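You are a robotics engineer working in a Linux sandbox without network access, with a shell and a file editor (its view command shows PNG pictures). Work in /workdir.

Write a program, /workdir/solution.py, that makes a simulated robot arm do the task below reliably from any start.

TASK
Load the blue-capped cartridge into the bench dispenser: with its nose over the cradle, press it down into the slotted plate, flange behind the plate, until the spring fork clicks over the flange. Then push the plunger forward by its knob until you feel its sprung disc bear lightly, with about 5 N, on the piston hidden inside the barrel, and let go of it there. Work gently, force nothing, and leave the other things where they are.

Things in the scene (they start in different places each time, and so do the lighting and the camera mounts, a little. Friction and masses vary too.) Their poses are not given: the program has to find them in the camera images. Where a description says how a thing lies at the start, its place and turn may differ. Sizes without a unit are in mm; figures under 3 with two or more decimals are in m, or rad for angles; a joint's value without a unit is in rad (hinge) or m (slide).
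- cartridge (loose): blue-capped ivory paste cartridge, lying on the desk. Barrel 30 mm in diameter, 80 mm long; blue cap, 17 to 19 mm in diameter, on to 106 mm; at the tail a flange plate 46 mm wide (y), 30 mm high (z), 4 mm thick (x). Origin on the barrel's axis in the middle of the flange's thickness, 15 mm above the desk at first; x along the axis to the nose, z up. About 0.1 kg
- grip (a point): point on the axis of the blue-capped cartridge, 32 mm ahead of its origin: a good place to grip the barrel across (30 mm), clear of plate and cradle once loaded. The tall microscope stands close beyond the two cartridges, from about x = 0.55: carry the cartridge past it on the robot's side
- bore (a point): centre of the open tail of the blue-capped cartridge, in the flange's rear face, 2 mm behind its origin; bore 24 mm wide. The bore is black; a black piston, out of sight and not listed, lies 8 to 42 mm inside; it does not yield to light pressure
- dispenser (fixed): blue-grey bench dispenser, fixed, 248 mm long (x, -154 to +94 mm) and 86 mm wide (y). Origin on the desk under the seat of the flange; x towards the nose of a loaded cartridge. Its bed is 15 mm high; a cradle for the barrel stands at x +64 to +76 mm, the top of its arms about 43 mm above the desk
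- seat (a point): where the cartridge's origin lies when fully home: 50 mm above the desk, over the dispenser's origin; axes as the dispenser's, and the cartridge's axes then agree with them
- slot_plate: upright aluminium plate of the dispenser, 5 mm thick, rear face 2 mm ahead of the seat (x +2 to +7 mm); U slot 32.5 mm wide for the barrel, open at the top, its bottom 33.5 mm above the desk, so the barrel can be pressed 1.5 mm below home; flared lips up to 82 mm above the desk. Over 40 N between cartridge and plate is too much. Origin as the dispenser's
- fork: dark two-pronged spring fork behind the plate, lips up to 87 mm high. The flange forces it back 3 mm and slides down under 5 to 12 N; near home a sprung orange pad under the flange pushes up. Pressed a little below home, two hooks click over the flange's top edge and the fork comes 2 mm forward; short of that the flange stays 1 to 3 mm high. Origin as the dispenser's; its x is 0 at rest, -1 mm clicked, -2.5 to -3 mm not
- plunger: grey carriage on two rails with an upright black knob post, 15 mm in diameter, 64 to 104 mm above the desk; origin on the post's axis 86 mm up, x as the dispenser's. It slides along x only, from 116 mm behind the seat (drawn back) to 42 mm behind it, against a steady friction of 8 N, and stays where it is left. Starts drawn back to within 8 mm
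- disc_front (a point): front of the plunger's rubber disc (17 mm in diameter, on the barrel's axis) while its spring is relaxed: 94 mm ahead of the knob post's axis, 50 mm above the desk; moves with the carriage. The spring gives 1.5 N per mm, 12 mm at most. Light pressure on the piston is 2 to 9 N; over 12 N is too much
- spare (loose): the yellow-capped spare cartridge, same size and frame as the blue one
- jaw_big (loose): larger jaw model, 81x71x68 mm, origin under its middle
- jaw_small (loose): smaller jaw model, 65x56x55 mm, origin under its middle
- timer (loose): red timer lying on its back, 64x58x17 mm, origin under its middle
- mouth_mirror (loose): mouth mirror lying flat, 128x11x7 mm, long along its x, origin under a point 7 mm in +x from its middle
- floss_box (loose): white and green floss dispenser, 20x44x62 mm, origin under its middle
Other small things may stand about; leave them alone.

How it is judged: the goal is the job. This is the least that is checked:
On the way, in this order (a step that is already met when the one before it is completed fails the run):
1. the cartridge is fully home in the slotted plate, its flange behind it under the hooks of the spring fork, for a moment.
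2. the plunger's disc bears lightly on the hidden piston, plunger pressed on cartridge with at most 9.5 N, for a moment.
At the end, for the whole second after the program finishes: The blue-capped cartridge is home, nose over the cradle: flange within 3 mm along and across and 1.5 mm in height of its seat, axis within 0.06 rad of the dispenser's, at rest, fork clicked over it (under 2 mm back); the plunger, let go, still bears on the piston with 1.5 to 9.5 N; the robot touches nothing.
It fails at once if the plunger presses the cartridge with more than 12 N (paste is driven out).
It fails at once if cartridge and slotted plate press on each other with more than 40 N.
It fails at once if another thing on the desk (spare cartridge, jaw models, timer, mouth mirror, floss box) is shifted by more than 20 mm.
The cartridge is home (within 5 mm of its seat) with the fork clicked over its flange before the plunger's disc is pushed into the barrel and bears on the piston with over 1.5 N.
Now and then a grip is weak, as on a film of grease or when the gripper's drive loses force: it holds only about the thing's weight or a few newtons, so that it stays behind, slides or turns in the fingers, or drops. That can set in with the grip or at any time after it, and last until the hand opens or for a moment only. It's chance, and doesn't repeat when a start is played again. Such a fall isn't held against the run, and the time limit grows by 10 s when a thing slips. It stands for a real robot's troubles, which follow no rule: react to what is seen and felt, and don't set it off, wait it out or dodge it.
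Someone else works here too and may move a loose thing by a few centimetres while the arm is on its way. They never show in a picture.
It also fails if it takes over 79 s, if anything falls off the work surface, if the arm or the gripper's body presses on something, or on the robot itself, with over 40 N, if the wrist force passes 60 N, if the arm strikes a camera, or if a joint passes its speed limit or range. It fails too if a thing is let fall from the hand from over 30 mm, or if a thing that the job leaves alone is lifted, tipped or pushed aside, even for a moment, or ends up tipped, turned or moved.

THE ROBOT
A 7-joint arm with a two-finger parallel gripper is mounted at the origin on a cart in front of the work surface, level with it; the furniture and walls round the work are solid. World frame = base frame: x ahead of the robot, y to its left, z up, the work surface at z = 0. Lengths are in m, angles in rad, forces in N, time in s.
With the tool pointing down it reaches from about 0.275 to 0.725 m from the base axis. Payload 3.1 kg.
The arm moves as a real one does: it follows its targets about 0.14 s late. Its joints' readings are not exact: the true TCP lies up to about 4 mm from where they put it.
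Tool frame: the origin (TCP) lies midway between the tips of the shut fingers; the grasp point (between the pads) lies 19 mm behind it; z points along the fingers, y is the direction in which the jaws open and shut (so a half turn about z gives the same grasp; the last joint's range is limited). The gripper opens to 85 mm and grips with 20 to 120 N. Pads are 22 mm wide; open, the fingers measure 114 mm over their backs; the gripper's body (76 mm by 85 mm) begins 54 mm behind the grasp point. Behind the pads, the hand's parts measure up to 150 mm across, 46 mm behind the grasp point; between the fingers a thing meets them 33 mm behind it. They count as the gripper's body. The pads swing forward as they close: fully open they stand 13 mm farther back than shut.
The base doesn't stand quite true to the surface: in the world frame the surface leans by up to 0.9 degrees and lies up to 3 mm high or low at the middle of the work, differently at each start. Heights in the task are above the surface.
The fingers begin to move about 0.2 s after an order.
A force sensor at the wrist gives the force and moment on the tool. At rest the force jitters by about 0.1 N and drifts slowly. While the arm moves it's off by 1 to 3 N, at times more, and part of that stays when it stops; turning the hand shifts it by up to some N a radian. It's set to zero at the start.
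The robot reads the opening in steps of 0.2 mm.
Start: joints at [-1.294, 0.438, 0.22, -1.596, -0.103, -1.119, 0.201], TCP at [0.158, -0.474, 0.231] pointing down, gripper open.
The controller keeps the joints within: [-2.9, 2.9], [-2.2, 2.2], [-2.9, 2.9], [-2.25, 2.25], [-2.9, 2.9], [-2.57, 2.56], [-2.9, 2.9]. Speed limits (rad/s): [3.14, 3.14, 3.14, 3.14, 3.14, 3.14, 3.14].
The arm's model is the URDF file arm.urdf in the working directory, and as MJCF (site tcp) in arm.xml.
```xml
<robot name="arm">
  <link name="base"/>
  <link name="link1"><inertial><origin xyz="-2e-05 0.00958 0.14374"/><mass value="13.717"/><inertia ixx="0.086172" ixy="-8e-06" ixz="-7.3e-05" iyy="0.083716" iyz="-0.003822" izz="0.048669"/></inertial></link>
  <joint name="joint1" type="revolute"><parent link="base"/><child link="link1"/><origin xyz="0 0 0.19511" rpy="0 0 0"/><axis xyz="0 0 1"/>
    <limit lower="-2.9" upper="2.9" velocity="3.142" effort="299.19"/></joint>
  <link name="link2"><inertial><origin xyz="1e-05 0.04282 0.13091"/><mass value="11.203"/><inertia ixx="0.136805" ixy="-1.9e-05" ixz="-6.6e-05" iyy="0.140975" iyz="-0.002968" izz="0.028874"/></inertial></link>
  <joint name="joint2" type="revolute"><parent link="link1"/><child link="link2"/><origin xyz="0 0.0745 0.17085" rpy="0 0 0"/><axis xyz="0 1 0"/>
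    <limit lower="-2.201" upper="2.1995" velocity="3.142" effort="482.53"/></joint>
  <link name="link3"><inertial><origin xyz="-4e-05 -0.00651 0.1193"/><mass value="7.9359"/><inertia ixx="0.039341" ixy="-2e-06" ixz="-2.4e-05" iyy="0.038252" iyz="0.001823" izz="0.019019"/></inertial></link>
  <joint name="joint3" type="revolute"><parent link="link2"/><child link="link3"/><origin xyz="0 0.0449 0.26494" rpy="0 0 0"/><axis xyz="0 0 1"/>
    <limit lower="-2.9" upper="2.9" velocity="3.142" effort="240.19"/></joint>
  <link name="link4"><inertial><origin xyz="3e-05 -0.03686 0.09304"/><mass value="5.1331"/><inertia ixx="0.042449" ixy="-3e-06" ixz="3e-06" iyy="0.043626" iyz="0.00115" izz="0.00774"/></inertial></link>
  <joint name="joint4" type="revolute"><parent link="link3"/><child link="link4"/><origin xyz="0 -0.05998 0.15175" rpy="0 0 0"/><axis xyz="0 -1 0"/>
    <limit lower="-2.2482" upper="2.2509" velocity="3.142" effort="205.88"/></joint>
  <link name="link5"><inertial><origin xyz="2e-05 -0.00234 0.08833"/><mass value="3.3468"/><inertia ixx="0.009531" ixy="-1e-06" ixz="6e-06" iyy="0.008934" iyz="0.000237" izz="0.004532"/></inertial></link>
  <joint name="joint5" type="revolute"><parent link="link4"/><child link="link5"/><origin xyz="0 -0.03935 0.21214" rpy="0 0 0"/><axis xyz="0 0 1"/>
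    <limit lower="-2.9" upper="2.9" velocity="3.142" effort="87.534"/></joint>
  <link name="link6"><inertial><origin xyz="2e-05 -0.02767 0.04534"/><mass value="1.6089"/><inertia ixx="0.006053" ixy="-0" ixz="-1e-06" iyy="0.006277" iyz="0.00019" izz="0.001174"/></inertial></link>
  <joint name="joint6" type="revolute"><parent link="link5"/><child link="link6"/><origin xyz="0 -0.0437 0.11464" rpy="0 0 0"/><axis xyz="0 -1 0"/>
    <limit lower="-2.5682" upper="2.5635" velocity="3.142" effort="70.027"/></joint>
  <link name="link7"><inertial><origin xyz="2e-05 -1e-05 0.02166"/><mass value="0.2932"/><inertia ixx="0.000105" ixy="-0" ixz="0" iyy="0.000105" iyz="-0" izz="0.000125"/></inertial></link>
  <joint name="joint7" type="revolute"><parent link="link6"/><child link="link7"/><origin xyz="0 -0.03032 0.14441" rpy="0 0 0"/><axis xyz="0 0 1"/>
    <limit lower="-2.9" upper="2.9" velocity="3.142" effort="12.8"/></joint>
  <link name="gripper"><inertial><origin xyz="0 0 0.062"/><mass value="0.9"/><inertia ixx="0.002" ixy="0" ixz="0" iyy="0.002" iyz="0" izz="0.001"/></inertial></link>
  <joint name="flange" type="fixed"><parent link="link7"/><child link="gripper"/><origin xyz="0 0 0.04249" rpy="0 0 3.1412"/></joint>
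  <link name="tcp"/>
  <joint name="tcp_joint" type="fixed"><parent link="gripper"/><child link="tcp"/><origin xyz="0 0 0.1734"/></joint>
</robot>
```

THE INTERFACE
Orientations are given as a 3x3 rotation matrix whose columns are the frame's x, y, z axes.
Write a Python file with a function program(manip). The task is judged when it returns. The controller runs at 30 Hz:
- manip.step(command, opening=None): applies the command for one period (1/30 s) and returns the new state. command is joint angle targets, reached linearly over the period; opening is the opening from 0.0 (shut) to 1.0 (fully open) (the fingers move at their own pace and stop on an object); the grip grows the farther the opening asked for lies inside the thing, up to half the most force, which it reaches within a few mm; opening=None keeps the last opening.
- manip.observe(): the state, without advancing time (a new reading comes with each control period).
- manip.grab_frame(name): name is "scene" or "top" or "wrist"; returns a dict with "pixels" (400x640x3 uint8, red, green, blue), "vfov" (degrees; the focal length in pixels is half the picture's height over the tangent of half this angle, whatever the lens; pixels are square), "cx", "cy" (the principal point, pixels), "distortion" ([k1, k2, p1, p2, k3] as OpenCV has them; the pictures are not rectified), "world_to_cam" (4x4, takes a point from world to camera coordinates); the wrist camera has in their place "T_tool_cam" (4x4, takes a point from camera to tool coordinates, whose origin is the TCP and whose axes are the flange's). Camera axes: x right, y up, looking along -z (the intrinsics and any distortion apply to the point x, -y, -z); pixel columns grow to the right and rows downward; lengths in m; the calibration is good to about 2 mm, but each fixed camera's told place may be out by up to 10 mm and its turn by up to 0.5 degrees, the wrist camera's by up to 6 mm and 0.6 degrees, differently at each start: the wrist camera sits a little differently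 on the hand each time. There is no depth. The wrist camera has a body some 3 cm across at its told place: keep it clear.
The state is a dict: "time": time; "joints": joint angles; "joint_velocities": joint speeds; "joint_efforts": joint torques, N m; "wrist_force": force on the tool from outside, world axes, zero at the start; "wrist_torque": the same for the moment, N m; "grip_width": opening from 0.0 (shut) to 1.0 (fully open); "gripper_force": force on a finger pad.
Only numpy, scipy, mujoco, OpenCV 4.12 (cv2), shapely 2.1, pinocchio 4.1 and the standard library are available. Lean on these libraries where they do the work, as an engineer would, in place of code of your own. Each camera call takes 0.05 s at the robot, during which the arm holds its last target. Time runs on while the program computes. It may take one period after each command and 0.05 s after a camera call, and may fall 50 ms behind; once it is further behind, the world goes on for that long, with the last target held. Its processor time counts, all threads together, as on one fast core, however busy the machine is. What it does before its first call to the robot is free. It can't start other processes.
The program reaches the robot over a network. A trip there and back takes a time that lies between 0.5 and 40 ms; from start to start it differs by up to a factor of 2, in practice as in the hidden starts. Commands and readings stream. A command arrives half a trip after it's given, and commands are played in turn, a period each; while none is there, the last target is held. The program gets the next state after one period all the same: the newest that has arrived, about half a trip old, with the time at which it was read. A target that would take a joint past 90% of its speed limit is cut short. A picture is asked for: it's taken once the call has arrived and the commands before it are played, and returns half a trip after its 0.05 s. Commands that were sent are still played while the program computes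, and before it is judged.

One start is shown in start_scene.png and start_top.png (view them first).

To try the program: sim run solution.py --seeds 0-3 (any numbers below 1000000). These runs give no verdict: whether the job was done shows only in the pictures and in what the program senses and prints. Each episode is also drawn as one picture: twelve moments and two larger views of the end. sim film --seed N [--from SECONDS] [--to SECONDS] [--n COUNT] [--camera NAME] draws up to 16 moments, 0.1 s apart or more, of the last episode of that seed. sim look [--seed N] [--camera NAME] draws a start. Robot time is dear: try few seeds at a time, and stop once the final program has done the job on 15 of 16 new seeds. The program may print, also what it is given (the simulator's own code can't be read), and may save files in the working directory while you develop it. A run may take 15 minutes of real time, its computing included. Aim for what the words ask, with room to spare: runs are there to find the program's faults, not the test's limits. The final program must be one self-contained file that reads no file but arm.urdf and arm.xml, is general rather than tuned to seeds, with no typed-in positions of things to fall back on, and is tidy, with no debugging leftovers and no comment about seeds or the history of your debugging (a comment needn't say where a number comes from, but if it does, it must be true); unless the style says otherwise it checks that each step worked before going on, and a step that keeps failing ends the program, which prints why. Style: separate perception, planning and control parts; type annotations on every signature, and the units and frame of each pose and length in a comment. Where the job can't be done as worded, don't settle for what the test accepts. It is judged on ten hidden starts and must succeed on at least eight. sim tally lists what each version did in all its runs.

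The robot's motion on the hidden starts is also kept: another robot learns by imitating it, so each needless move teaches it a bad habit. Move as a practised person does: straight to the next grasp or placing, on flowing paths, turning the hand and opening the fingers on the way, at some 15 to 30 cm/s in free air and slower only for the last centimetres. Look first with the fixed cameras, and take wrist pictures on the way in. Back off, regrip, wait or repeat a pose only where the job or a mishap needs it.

View /workdir/start_scene.png

View /workdir/start_top.png

```bash
cd /workdir; ls -la; cat arm.xml; sim --help; nproc; python3 -V
```

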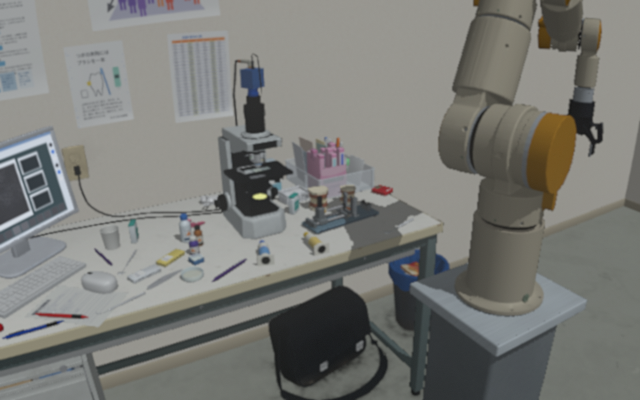

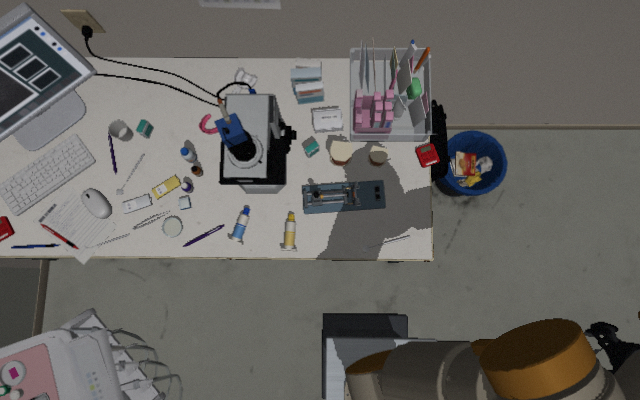

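```text
total 700
drwxr-xr-x  3 agent agent   4096 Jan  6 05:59 .
drwxr-xr-x 23 root  root    4096 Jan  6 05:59 ..
-rw-r--r--  1 agent agent   3505 Jan  1  1970 arm.urdf
-rw-r--r--  1 agent agent   2438 Jan  1  1970 arm.xml
drwxr-xr-x  2 agent agent   4096 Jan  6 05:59 pics
-rw-r--r--  1 agent agent 286732 Jan  1  1970 start_scene.png
-rw-r--r--  1 agent agent 404473 Jan  1  1970 start_top.png
<mujoco model="arm">
  <compiler angle="radian" eulerseq="XYZ"/>
  <worldbody>
    <body name="link1" pos="0 0 0.19511" euler="0 0 0">
      <joint name="joint1" axis="0 0 1" range="-2.9 2.9" armature="8.4"/>
      <inertial pos="-2e-05 0.00958 0.14374" mass="13.717" fullinertia="0.086172 0.083716 0.048669 -8e-06 -7.3e-05 -0.003822"/>
      <body name="link2" pos="0 0.0745 0.17085" euler="0 0 0">
        <joint name="joint2" axis="0 1 0" range="-2.201 2.1995" armature="14.5"/>
        <inertial pos="1e-05 0.04282 0.13091" mass="11.203" fullinertia="0.136805 0.140975 0.028874 -1.9e-05 -6.6e-05 -0.002968"/>
        <body name="link3" pos="0 0.0449 0.26494" euler="0 0 0">
          <joint name="joint3" axis="0 0 1" range="-2.9 2.9" armature="4.78"/>
          <inertial pos="-4e-05 -0.00651 0.1193" mass="7.9359" fullinertia="0.039341 0.038252 0.019019 -2e-06 -2.4e-05 0.001823"/>
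          <body name="link4" pos="0 -0.05998 0.15175" euler="0 0 0">
            <joint name="joint4" axis="0 -1 0" range="-2.2482 2.2509" armature="4.61"/>
            <inertial pos="3e-05 -0.03686 0.09304" mass="5.1331" fullinertia="0.042449 0.043626 0.00774 -3e-06 3e-06 0.00115"/>
            <body name="link5" pos="0 -0.03935 0.21214" euler="0 0 0">
              <joint name="joint5" axis="0 0 1" range="-2.9 2.9" armature="0.95"/>
              <inertial pos="2e-05 -0.00234 0.08833" mass="3.3468" fullinertia="0.009531 0.008934 0.004532 -1e-06 6e-06 0.000237"/>
              <body name="link6" pos="0 -0.0437 0.11464" euler="0 0 0">
                <joint name="joint6" axis="0 -1 0" range="-2.5682 2.5635" armature="0.617"/>
                <inertial pos="2e-05 -0.02767 0.04534" mass="1.6089" fullinertia="0.006053 0.006277 0.001174 -0 -1e-06 0.00019"/>
                <body name="link7" pos="0 -0.03032 0.14441" euler="0 0 0">
                  <joint name="joint7" axis="0 0 1" range="-2.9 2.9" armature="0.0614"/>
                  <inertial pos="2e-05 -1e-05 0.02166" mass="0.2932" fullinertia="0.000105 0.000105 0.000125 -0 0 -0"/>
                  <body name="gripper" pos="0 0 0.04249" euler="0 0 3.1412">
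                    <inertial pos="0 0 0.062" mass="0.9" diaginertia="0.002 0.002 0.001"/>
                    <site name="tcp" pos="0 0 0.1734"/>
                  </body>
                </body>
              </body>
            </body>
          </body>
        </body>
      </body>
    </body>
  </worldbody>
</mujoco>usage: sim [-h] {run,look,film,tally} ...

positional arguments:
  {run,look,film,tally}

options:
  -h, --help            show this help message and exit
4
Python 3.13.15
```

```bash
cd /workdir; for c in run look film tally; do sim $c --help; done; ls pics; for s in 1 2 3; do sim look --seed $s --camera top; done; sim look --seed 1 --camera wrist; ls pics; python3 -c "import matplotlib, PIL"
```

```text
usage: sim run [-h] [--seeds SEEDS] [--film] program

positional arguments:
  program

options:
  -h, --help     show this help message and exit
  --seeds SEEDS
  --film
usage: sim look [-h] [--seed SEED] [--camera CAMERA]

options:
  -h, --help       show this help message and exit
  --seed SEED
  --camera CAMERA
usage: sim film [-h] [--seed SEED] [--from START] [--to STOP] [--n N]
                [--camera CAMERA]

options:
  -h, --help       show this help message and exit
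  --seed SEED
  --from START
  --to STOP
  --n N
  --camera CAMERA
usage: sim tally [-h] [program]

positional arguments:
  program

options:
  -h, --help  show this help message and exit
picture: /workdir/pics/look_1.png
picture: /workdir/pics/look_2.png
picture: /workdir/pics/look_3.png
picture: /workdir/pics/look_4.png
look_1.png
look_2.png
look_3.png
look_4.png
Traceback (most recent call last):
  File "<string>", line 1, in <module>
    import matplotlib, PIL
ModuleNotFoundError: No module named 'matplotlib'
```

View /workdir/pics/look_1.png

View /workdir/pics/look_2.png

View /workdir/pics/look_3.png

View /workdir/pics/look_4.png

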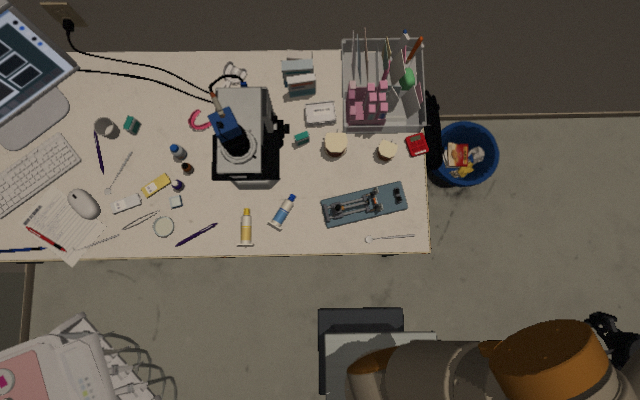

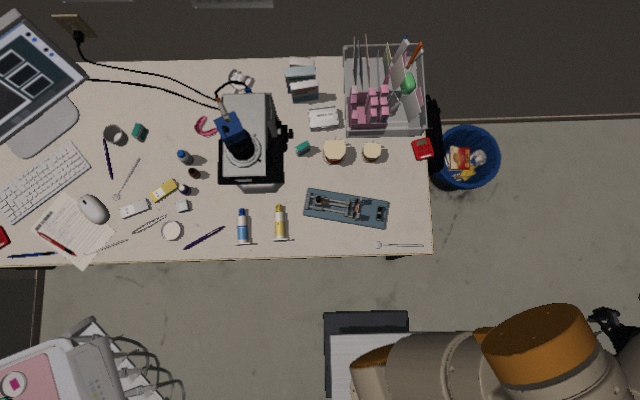

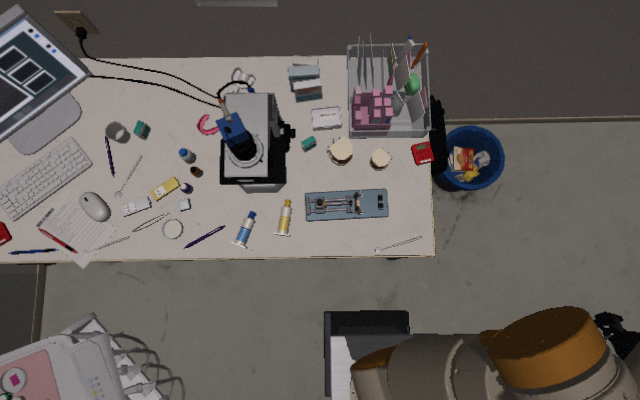

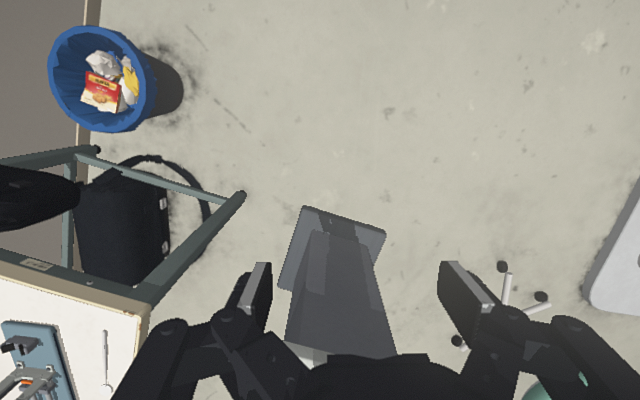

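```bash
cd /workdir; mkdir -p dev data; cat > dev/grab.py <<'E'
import pickle, time, glob, numpy as np
def program(manip):
    d={n:manip.grab_frame(n) for n in ("top","scene","wrist")}
    d['state']=manip.observe()
    k=int(time.time()*1000)%10**9
    pickle.dump(d,open(f"/workdir/data/start_{k}.pkl","wb"))
    np.set_printoptions(precision=4,suppress=True)
    print(k)
    for n in ("top","scene","wrist"):
        print(n,{a:b for a,b in d[n].items() if a!='pixels'})
    print(d['state'])
E
sim run dev/grab.py --seeds 0-1; ls data
```

```text
seed 0: ran (1.5 s)
  peaks (forces smoothed over 0.04 s; joint_speed as a share of its limit): {'wrist_N': 0.23, 'joint_speed': 0.0}
  printed:
    215359830
    top {'vfov': 46.66742797011492, 'cx': 320.1630966421307, 'cy': 196.37640414761367, 'distortion': array([0.0339, 0.    , 0.    , 0.    , 0.    ]), 'world_to_cam': array([[-0.0003, -1.    , -0.0063,  0.1886],
           [ 0.9837, -0.0014,  0.1796, -0.5702],
           [-0.1796, -0.0062,  0.9837, -1.2942],
           [ 0.    ,  0.    ,  0.    ,  1.    ]])}
    scene {'vfov': 42.974981491679586, 'cx': 319.8207341526589, 'cy': 200.24030491123358, 'distortion': array([-0.1509,  0.    ,  0.    ,  0.    ,  0.    ]), 'world_to_cam': array([[-0.5124, -0.858 , -0.0348,  0.4027],
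           [ 0.3185, -0.2275,  0.9202, -0.2006],
           [-0.7975,  0.4605,  0.3899, -1.223 ],
           [ 0.    ,  0.    ,  0.    ,  1.    ]])}
    wrist {'vfov': 69.80676547351592, 'cx': 323.2585913165049, 'cy': 202.53508157536783, 'distortion': array([-0.0304,  0.    ,  0.    ,  0.    ,  0.    ]), 'T_tool_cam': array([[-0.0001,  0.9512,  0.3085,  0.078 ],
           [ 1.    ,  0.    ,  0.0004, -0.0199],
           [ 0.0004,  0.3085, -0.9512, -0.1436],
           [ 0.    ,  0.    ,  0.    ,  1.    ]])}
    {'time': 0.1917, 'joints': array([-1.2937,  0.4379,  0.2205, -1.6017, -0.1017, -1.1194,  0.2013]), 'joint_velocities': array([-0.003 ,  0.001 , -0.0021, -0.0012, -0.0002, -0.0005, -0.0007]), 'joint_efforts': array([ -0.346 , -87.5335,  -3.3444,  20.944 ,  -1.8696,  -0.0912,
            -0.0051]), 'wrist_force': array([-0.2046,  0.0575,  0.0427]), 'wrist_torque': array([-0.0065,  0.0161,  0.0037]), 'gripper_force': 0.0, 'grip_width': 0.9993442622950818}
seed 1: ran (1.53 s)
  peaks (forces smoothed over 0.04 s; joint_speed as a share of its limit): {'wrist_N': 0.42, 'joint_speed': 0.0}
  printed:
    215356514
    top {'vfov': 46.66742797011492, 'cx': 320.1630966421307, 'cy': 196.37640414761367, 'distortion': array([0.0339, 0.    , 0.    , 0.    , 0.    ]), 'world_to_cam': array([[-0.0189, -0.9998,  0.0022,  0.1867],
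           [ 0.9894, -0.0184,  0.1438, -0.5299],
           [-0.1438,  0.0049,  0.9896, -1.3066],
           [ 0.    ,  0.    ,  0.    ,  1.    ]])}
    scene {'vfov': 42.974981491679586, 'cx': 319.8207341526589, 'cy': 200.24030491123358, 'distortion': array([-0.1509,  0.    ,  0.    ,  0.    ,  0.    ]), 'world_to_cam': array([[-0.4867, -0.8736, -0.0002,  0.4461],
           [ 0.3426, -0.1911,  0.9198, -0.2231],
           [-0.8036,  0.4476,  0.3923, -1.2102],
           [ 0.    ,  0.    ,  0.    ,  1.    ]])}
    wrist {'vfov': 69.80676547351592, 'cx': 323.2585913165049, 'cy': 202.53508157536783, 'distortion': array([-0.0304,  0.    ,  0.    ,  0.    ,  0.    ]), 'T_tool_cam': array([[-0.0001,  0.9512,  0.3085,  0.078 ],
           [ 1.    ,  0.    ,  0.0004, -0.0199],
           [ 0.0004,  0.3085, -0.9512, -0.1436],
           [ 0.    ,  0.    ,  0.    ,  1.    ]])}
    {'time': 0.225, 'joints': array([-1.2939,  0.4452,  0.2204, -1.6016, -0.1018, -1.1193,  0.2013]), 'joint_velocities': array([ 0.0032,  0.0012,  0.0033, -0.0018,  0.001 ,  0.0004,  0.0002]), 'joint_efforts': array([  0.4586, -62.5603,  -3.0658,  20.7568,  -1.8102,  -0.0396,
             0.0008]), 'wrist_force': array([-0.1858, -0.1408, -0.0456]), 'wrist_torque': array([-0.0033,  0.0362, -0.0062]), 'gripper_force': 0.0, 'grip_width': 0.9993442622950818}
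2 run
start_215356514.pkl
start_215359830.pkl
```

```bash
cd /workdir; cat > dev/util.py <<'E'
import numpy as np, cv2, pickle
np.set_printoptions(precision=4,suppress=True,linewidth=160)
F=np.diag([1.,-1,-1,1])
def K(fr):
    f=200/np.tan(np.radians(fr['vfov'])/2); return np.array([[f,0,fr['cx']],[0,f,fr['cy']],[0,0,1]])
def ray(fr,uv,Twc):
    n=cv2.undistortPoints(np.array(uv,float).reshape(-1,1,2),K(fr),np.array(fr['distortion'])).reshape(-1,2)
    d=np.c_[n,np.ones(len(n))]@Twc[:3,:3].T
    return Twc[:3,3],d
def fixedT(fr): return np.linalg.inv(fr['world_to_cam'])@F
def onplane(fr,uv,z,T=None):
    o,d=ray(fr,uv,fixedT(fr) if T is None else T); return o+d*((z-o[2])/d[:,2])[:,None]
def proj(fr,P,T):
    Ti=np.linalg.inv(T); p=np.asarray(P,float)@Ti[:3,:3].T+Ti[:3,3]
    return cv2.projectPoints(p,np.zeros(3),np.zeros(3),K(fr),np.array(fr['distortion']))[0].reshape(-1,2)
def save(n,im): cv2.imwrite(n,np.ascontiguousarray(im[...,::-1]))
def crop(im,x0,y0,x1,y1,s): return cv2.resize(im[y0:y1,x0:x1],None,fx=s,fy=s,interpolation=cv2.INTER_CUBIC)
E
cd dev; python3 - <<'E'
from util import *
a=pickle.load(open('../data/start_215359830.pkl','rb'));b=pickle.load(open('../data/start_215356514.pkl','rb'))
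save('../pics/t.png',np.vstack([crop(a['top']['pixels'],200,130,440,270,5),crop(b['top']['pixels'],200,130,440,270,5)]))
save('../pics/s.png',np.vstack([crop(a['scene']['pixels'],190,120,450,290,4),crop(b['scene']['pixels'],190,120,450,290,4)]))
print(onplane(a['top'],[(235,238),(246,207),(289,248),(302,185),(385,180),(385,208),(303,213),(250,192)],0.015))
print(onplane(b['top'],[(276,226),(293,196),(321,199),(402,181),(408,209),(327,228)],0.015))
E
```

View /workdir/pics/t.png

View /workdir/pics/s.png

```text
[[ 0.4532  0.4385  0.015 ]
 [ 0.5453  0.4089  0.015 ]
 [ 0.4237  0.2795  0.015 ]
 [ 0.6119  0.2428  0.015 ]
 [ 0.6268 -0.0062  0.015 ]
 [ 0.5418 -0.0041  0.015 ]
 [ 0.5271  0.2393  0.015 ]
 [ 0.5908  0.3982  0.015 ]]
[[ 0.4516  0.3072  0.015 ]
 [ 0.5392  0.2567  0.015 ]
 [ 0.5288  0.1743  0.015 ]
 [ 0.5782 -0.0667  0.015 ]
 [ 0.4944 -0.0806  0.015 ]
 [ 0.4429  0.1584  0.015 ]]
```

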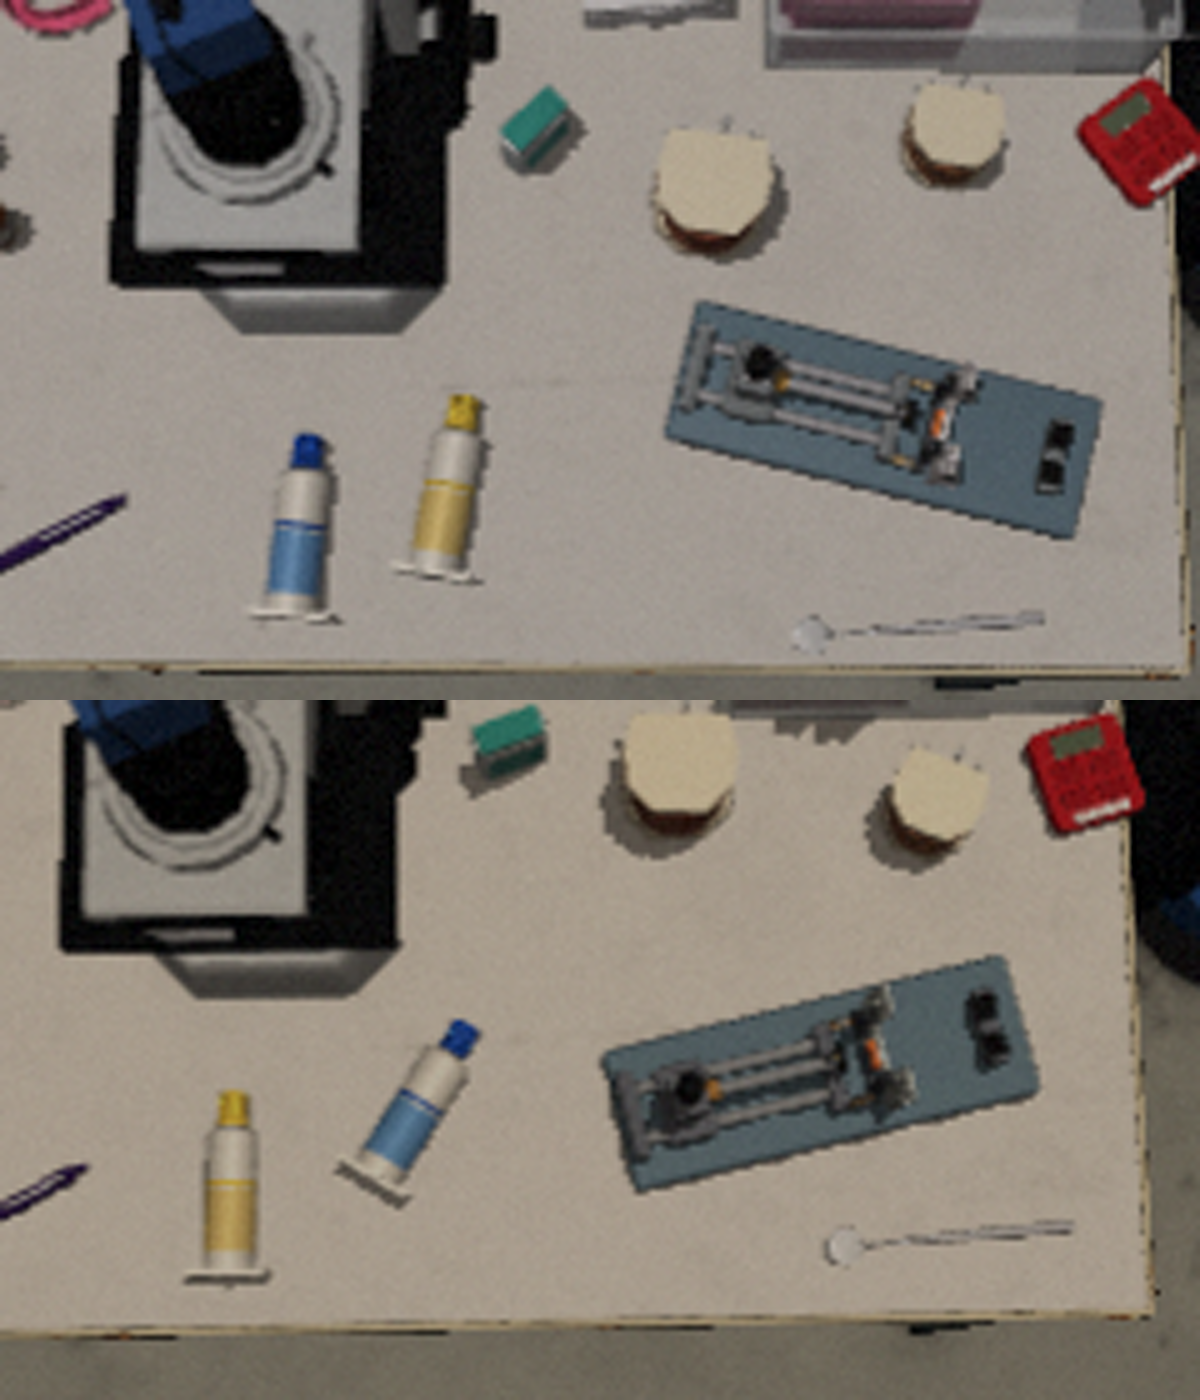

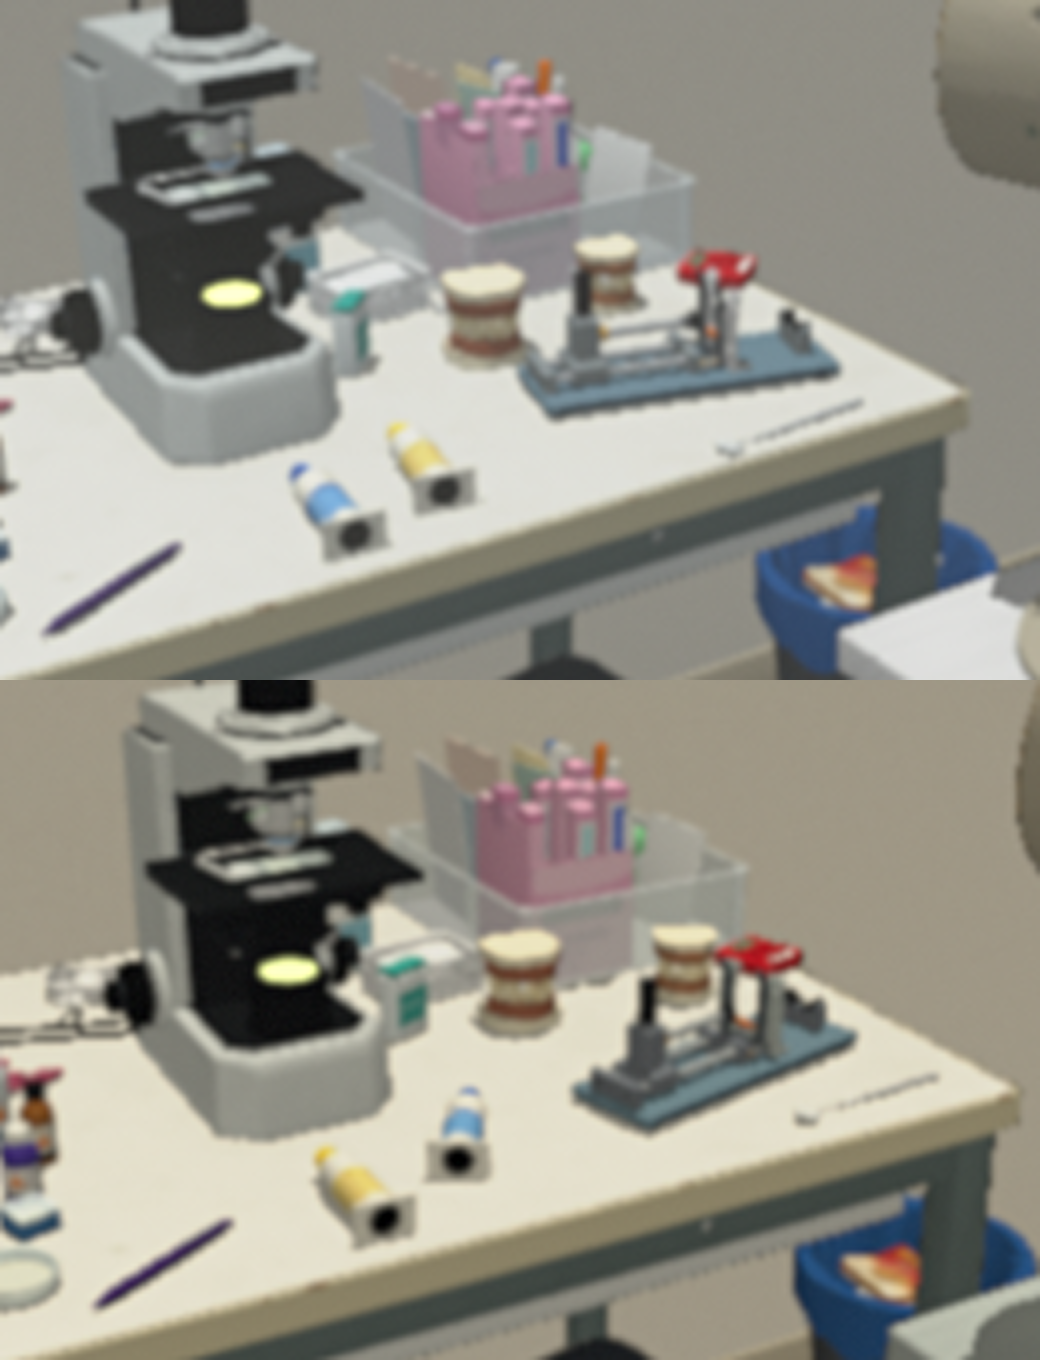

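```bash
cd /workdir/dev; cat >> util.py <<'E'
def tri(obs):
    A=np.zeros((3,3));b=np.zeros(3);R=[]
    for fr,uv,T in obs:
        o,d=ray(fr,[uv],T);d=d[0]/np.linalg.norm(d[0]);P=np.eye(3)-np.outer(d,d);A+=P;b+=P@o;R.append((P,o))
    x=np.linalg.solve(A,b);return x,max(np.linalg.norm(P@(x-o)) for P,o in R)
E
python3 - <<'E'
from util import *
a=pickle.load(open('../data/start_215359830.pkl','rb'));b=pickle.load(open('../data/start_215356514.pkl','rb'))
def t(d,p,q,o1=0,o2=0):
    return tri([(d['top'],(200+p[0]/5,130+(p[1]-o1)/5),fixedT(d['top'])),(d['scene'],(190+q[0]/4,120+(q[1]-o2)/4),fixedT(d['scene']))])
print('stage',t(a,(445,287),(362,195)),t(a,(110,283),(160,238)))
print('head',t(a,(358,248),(317,60)),t(a,(137,248),(200,80)))
print('base',t(a,(240,332),(180,462)))
print('stage',t(b,(398,952),(424,875),700,680),'head',t(b,(305,915),(380,738),700,680))
print('cap',t(a,(308,440),(298,470)),'flange',t(a,(295,614),(355,535)))
print('knob',t(a,(760,358),(583,272)),t(b,(688,1086),(648,982),700,680))
print('disp',onplane(a['top'],np.array([(697,302),(1103,400),(1074,538),(665,436)])/5+[200,130],.015))
E
```

```text
stage (array([0.5667, 0.2637, 0.1876]), np.float64(0.005768730864458882)) (array([0.5643, 0.43  , 0.1943]), np.float64(0.013569564615520203))
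head (array([0.5628, 0.2956, 0.2964]), np.float64(0.00766481389788495)) (array([0.5584, 0.3928, 0.3026]), np.float64(0.014659636932683321))
base (array([0.5814, 0.4096, 0.004 ]), np.float64(0.004311721375003003))
stage (array([0.5541, 0.2806, 0.1926]), np.float64(0.0005407334691685427)) head (array([0.5525, 0.3143, 0.2994]), np.float64(0.0015300475715109973))
cap (array([0.5097, 0.3568, 0.0138]), np.float64(0.005719505131604266)) flange (array([0.4074, 0.3626, 0.0091]), np.float64(0.005848748432235617))
knob (array([0.5435, 0.0922, 0.0941]), np.float64(0.007609438692089918)) (array([0.4923, 0.1284, 0.1012]), np.float64(0.0013770201338633194))
disp [[ 0.5952  0.1308  0.015 ]
 [ 0.5357 -0.109   0.015 ]
 [ 0.454  -0.0889  0.015 ]
 [ 0.5144  0.1503  0.015 ]]
```

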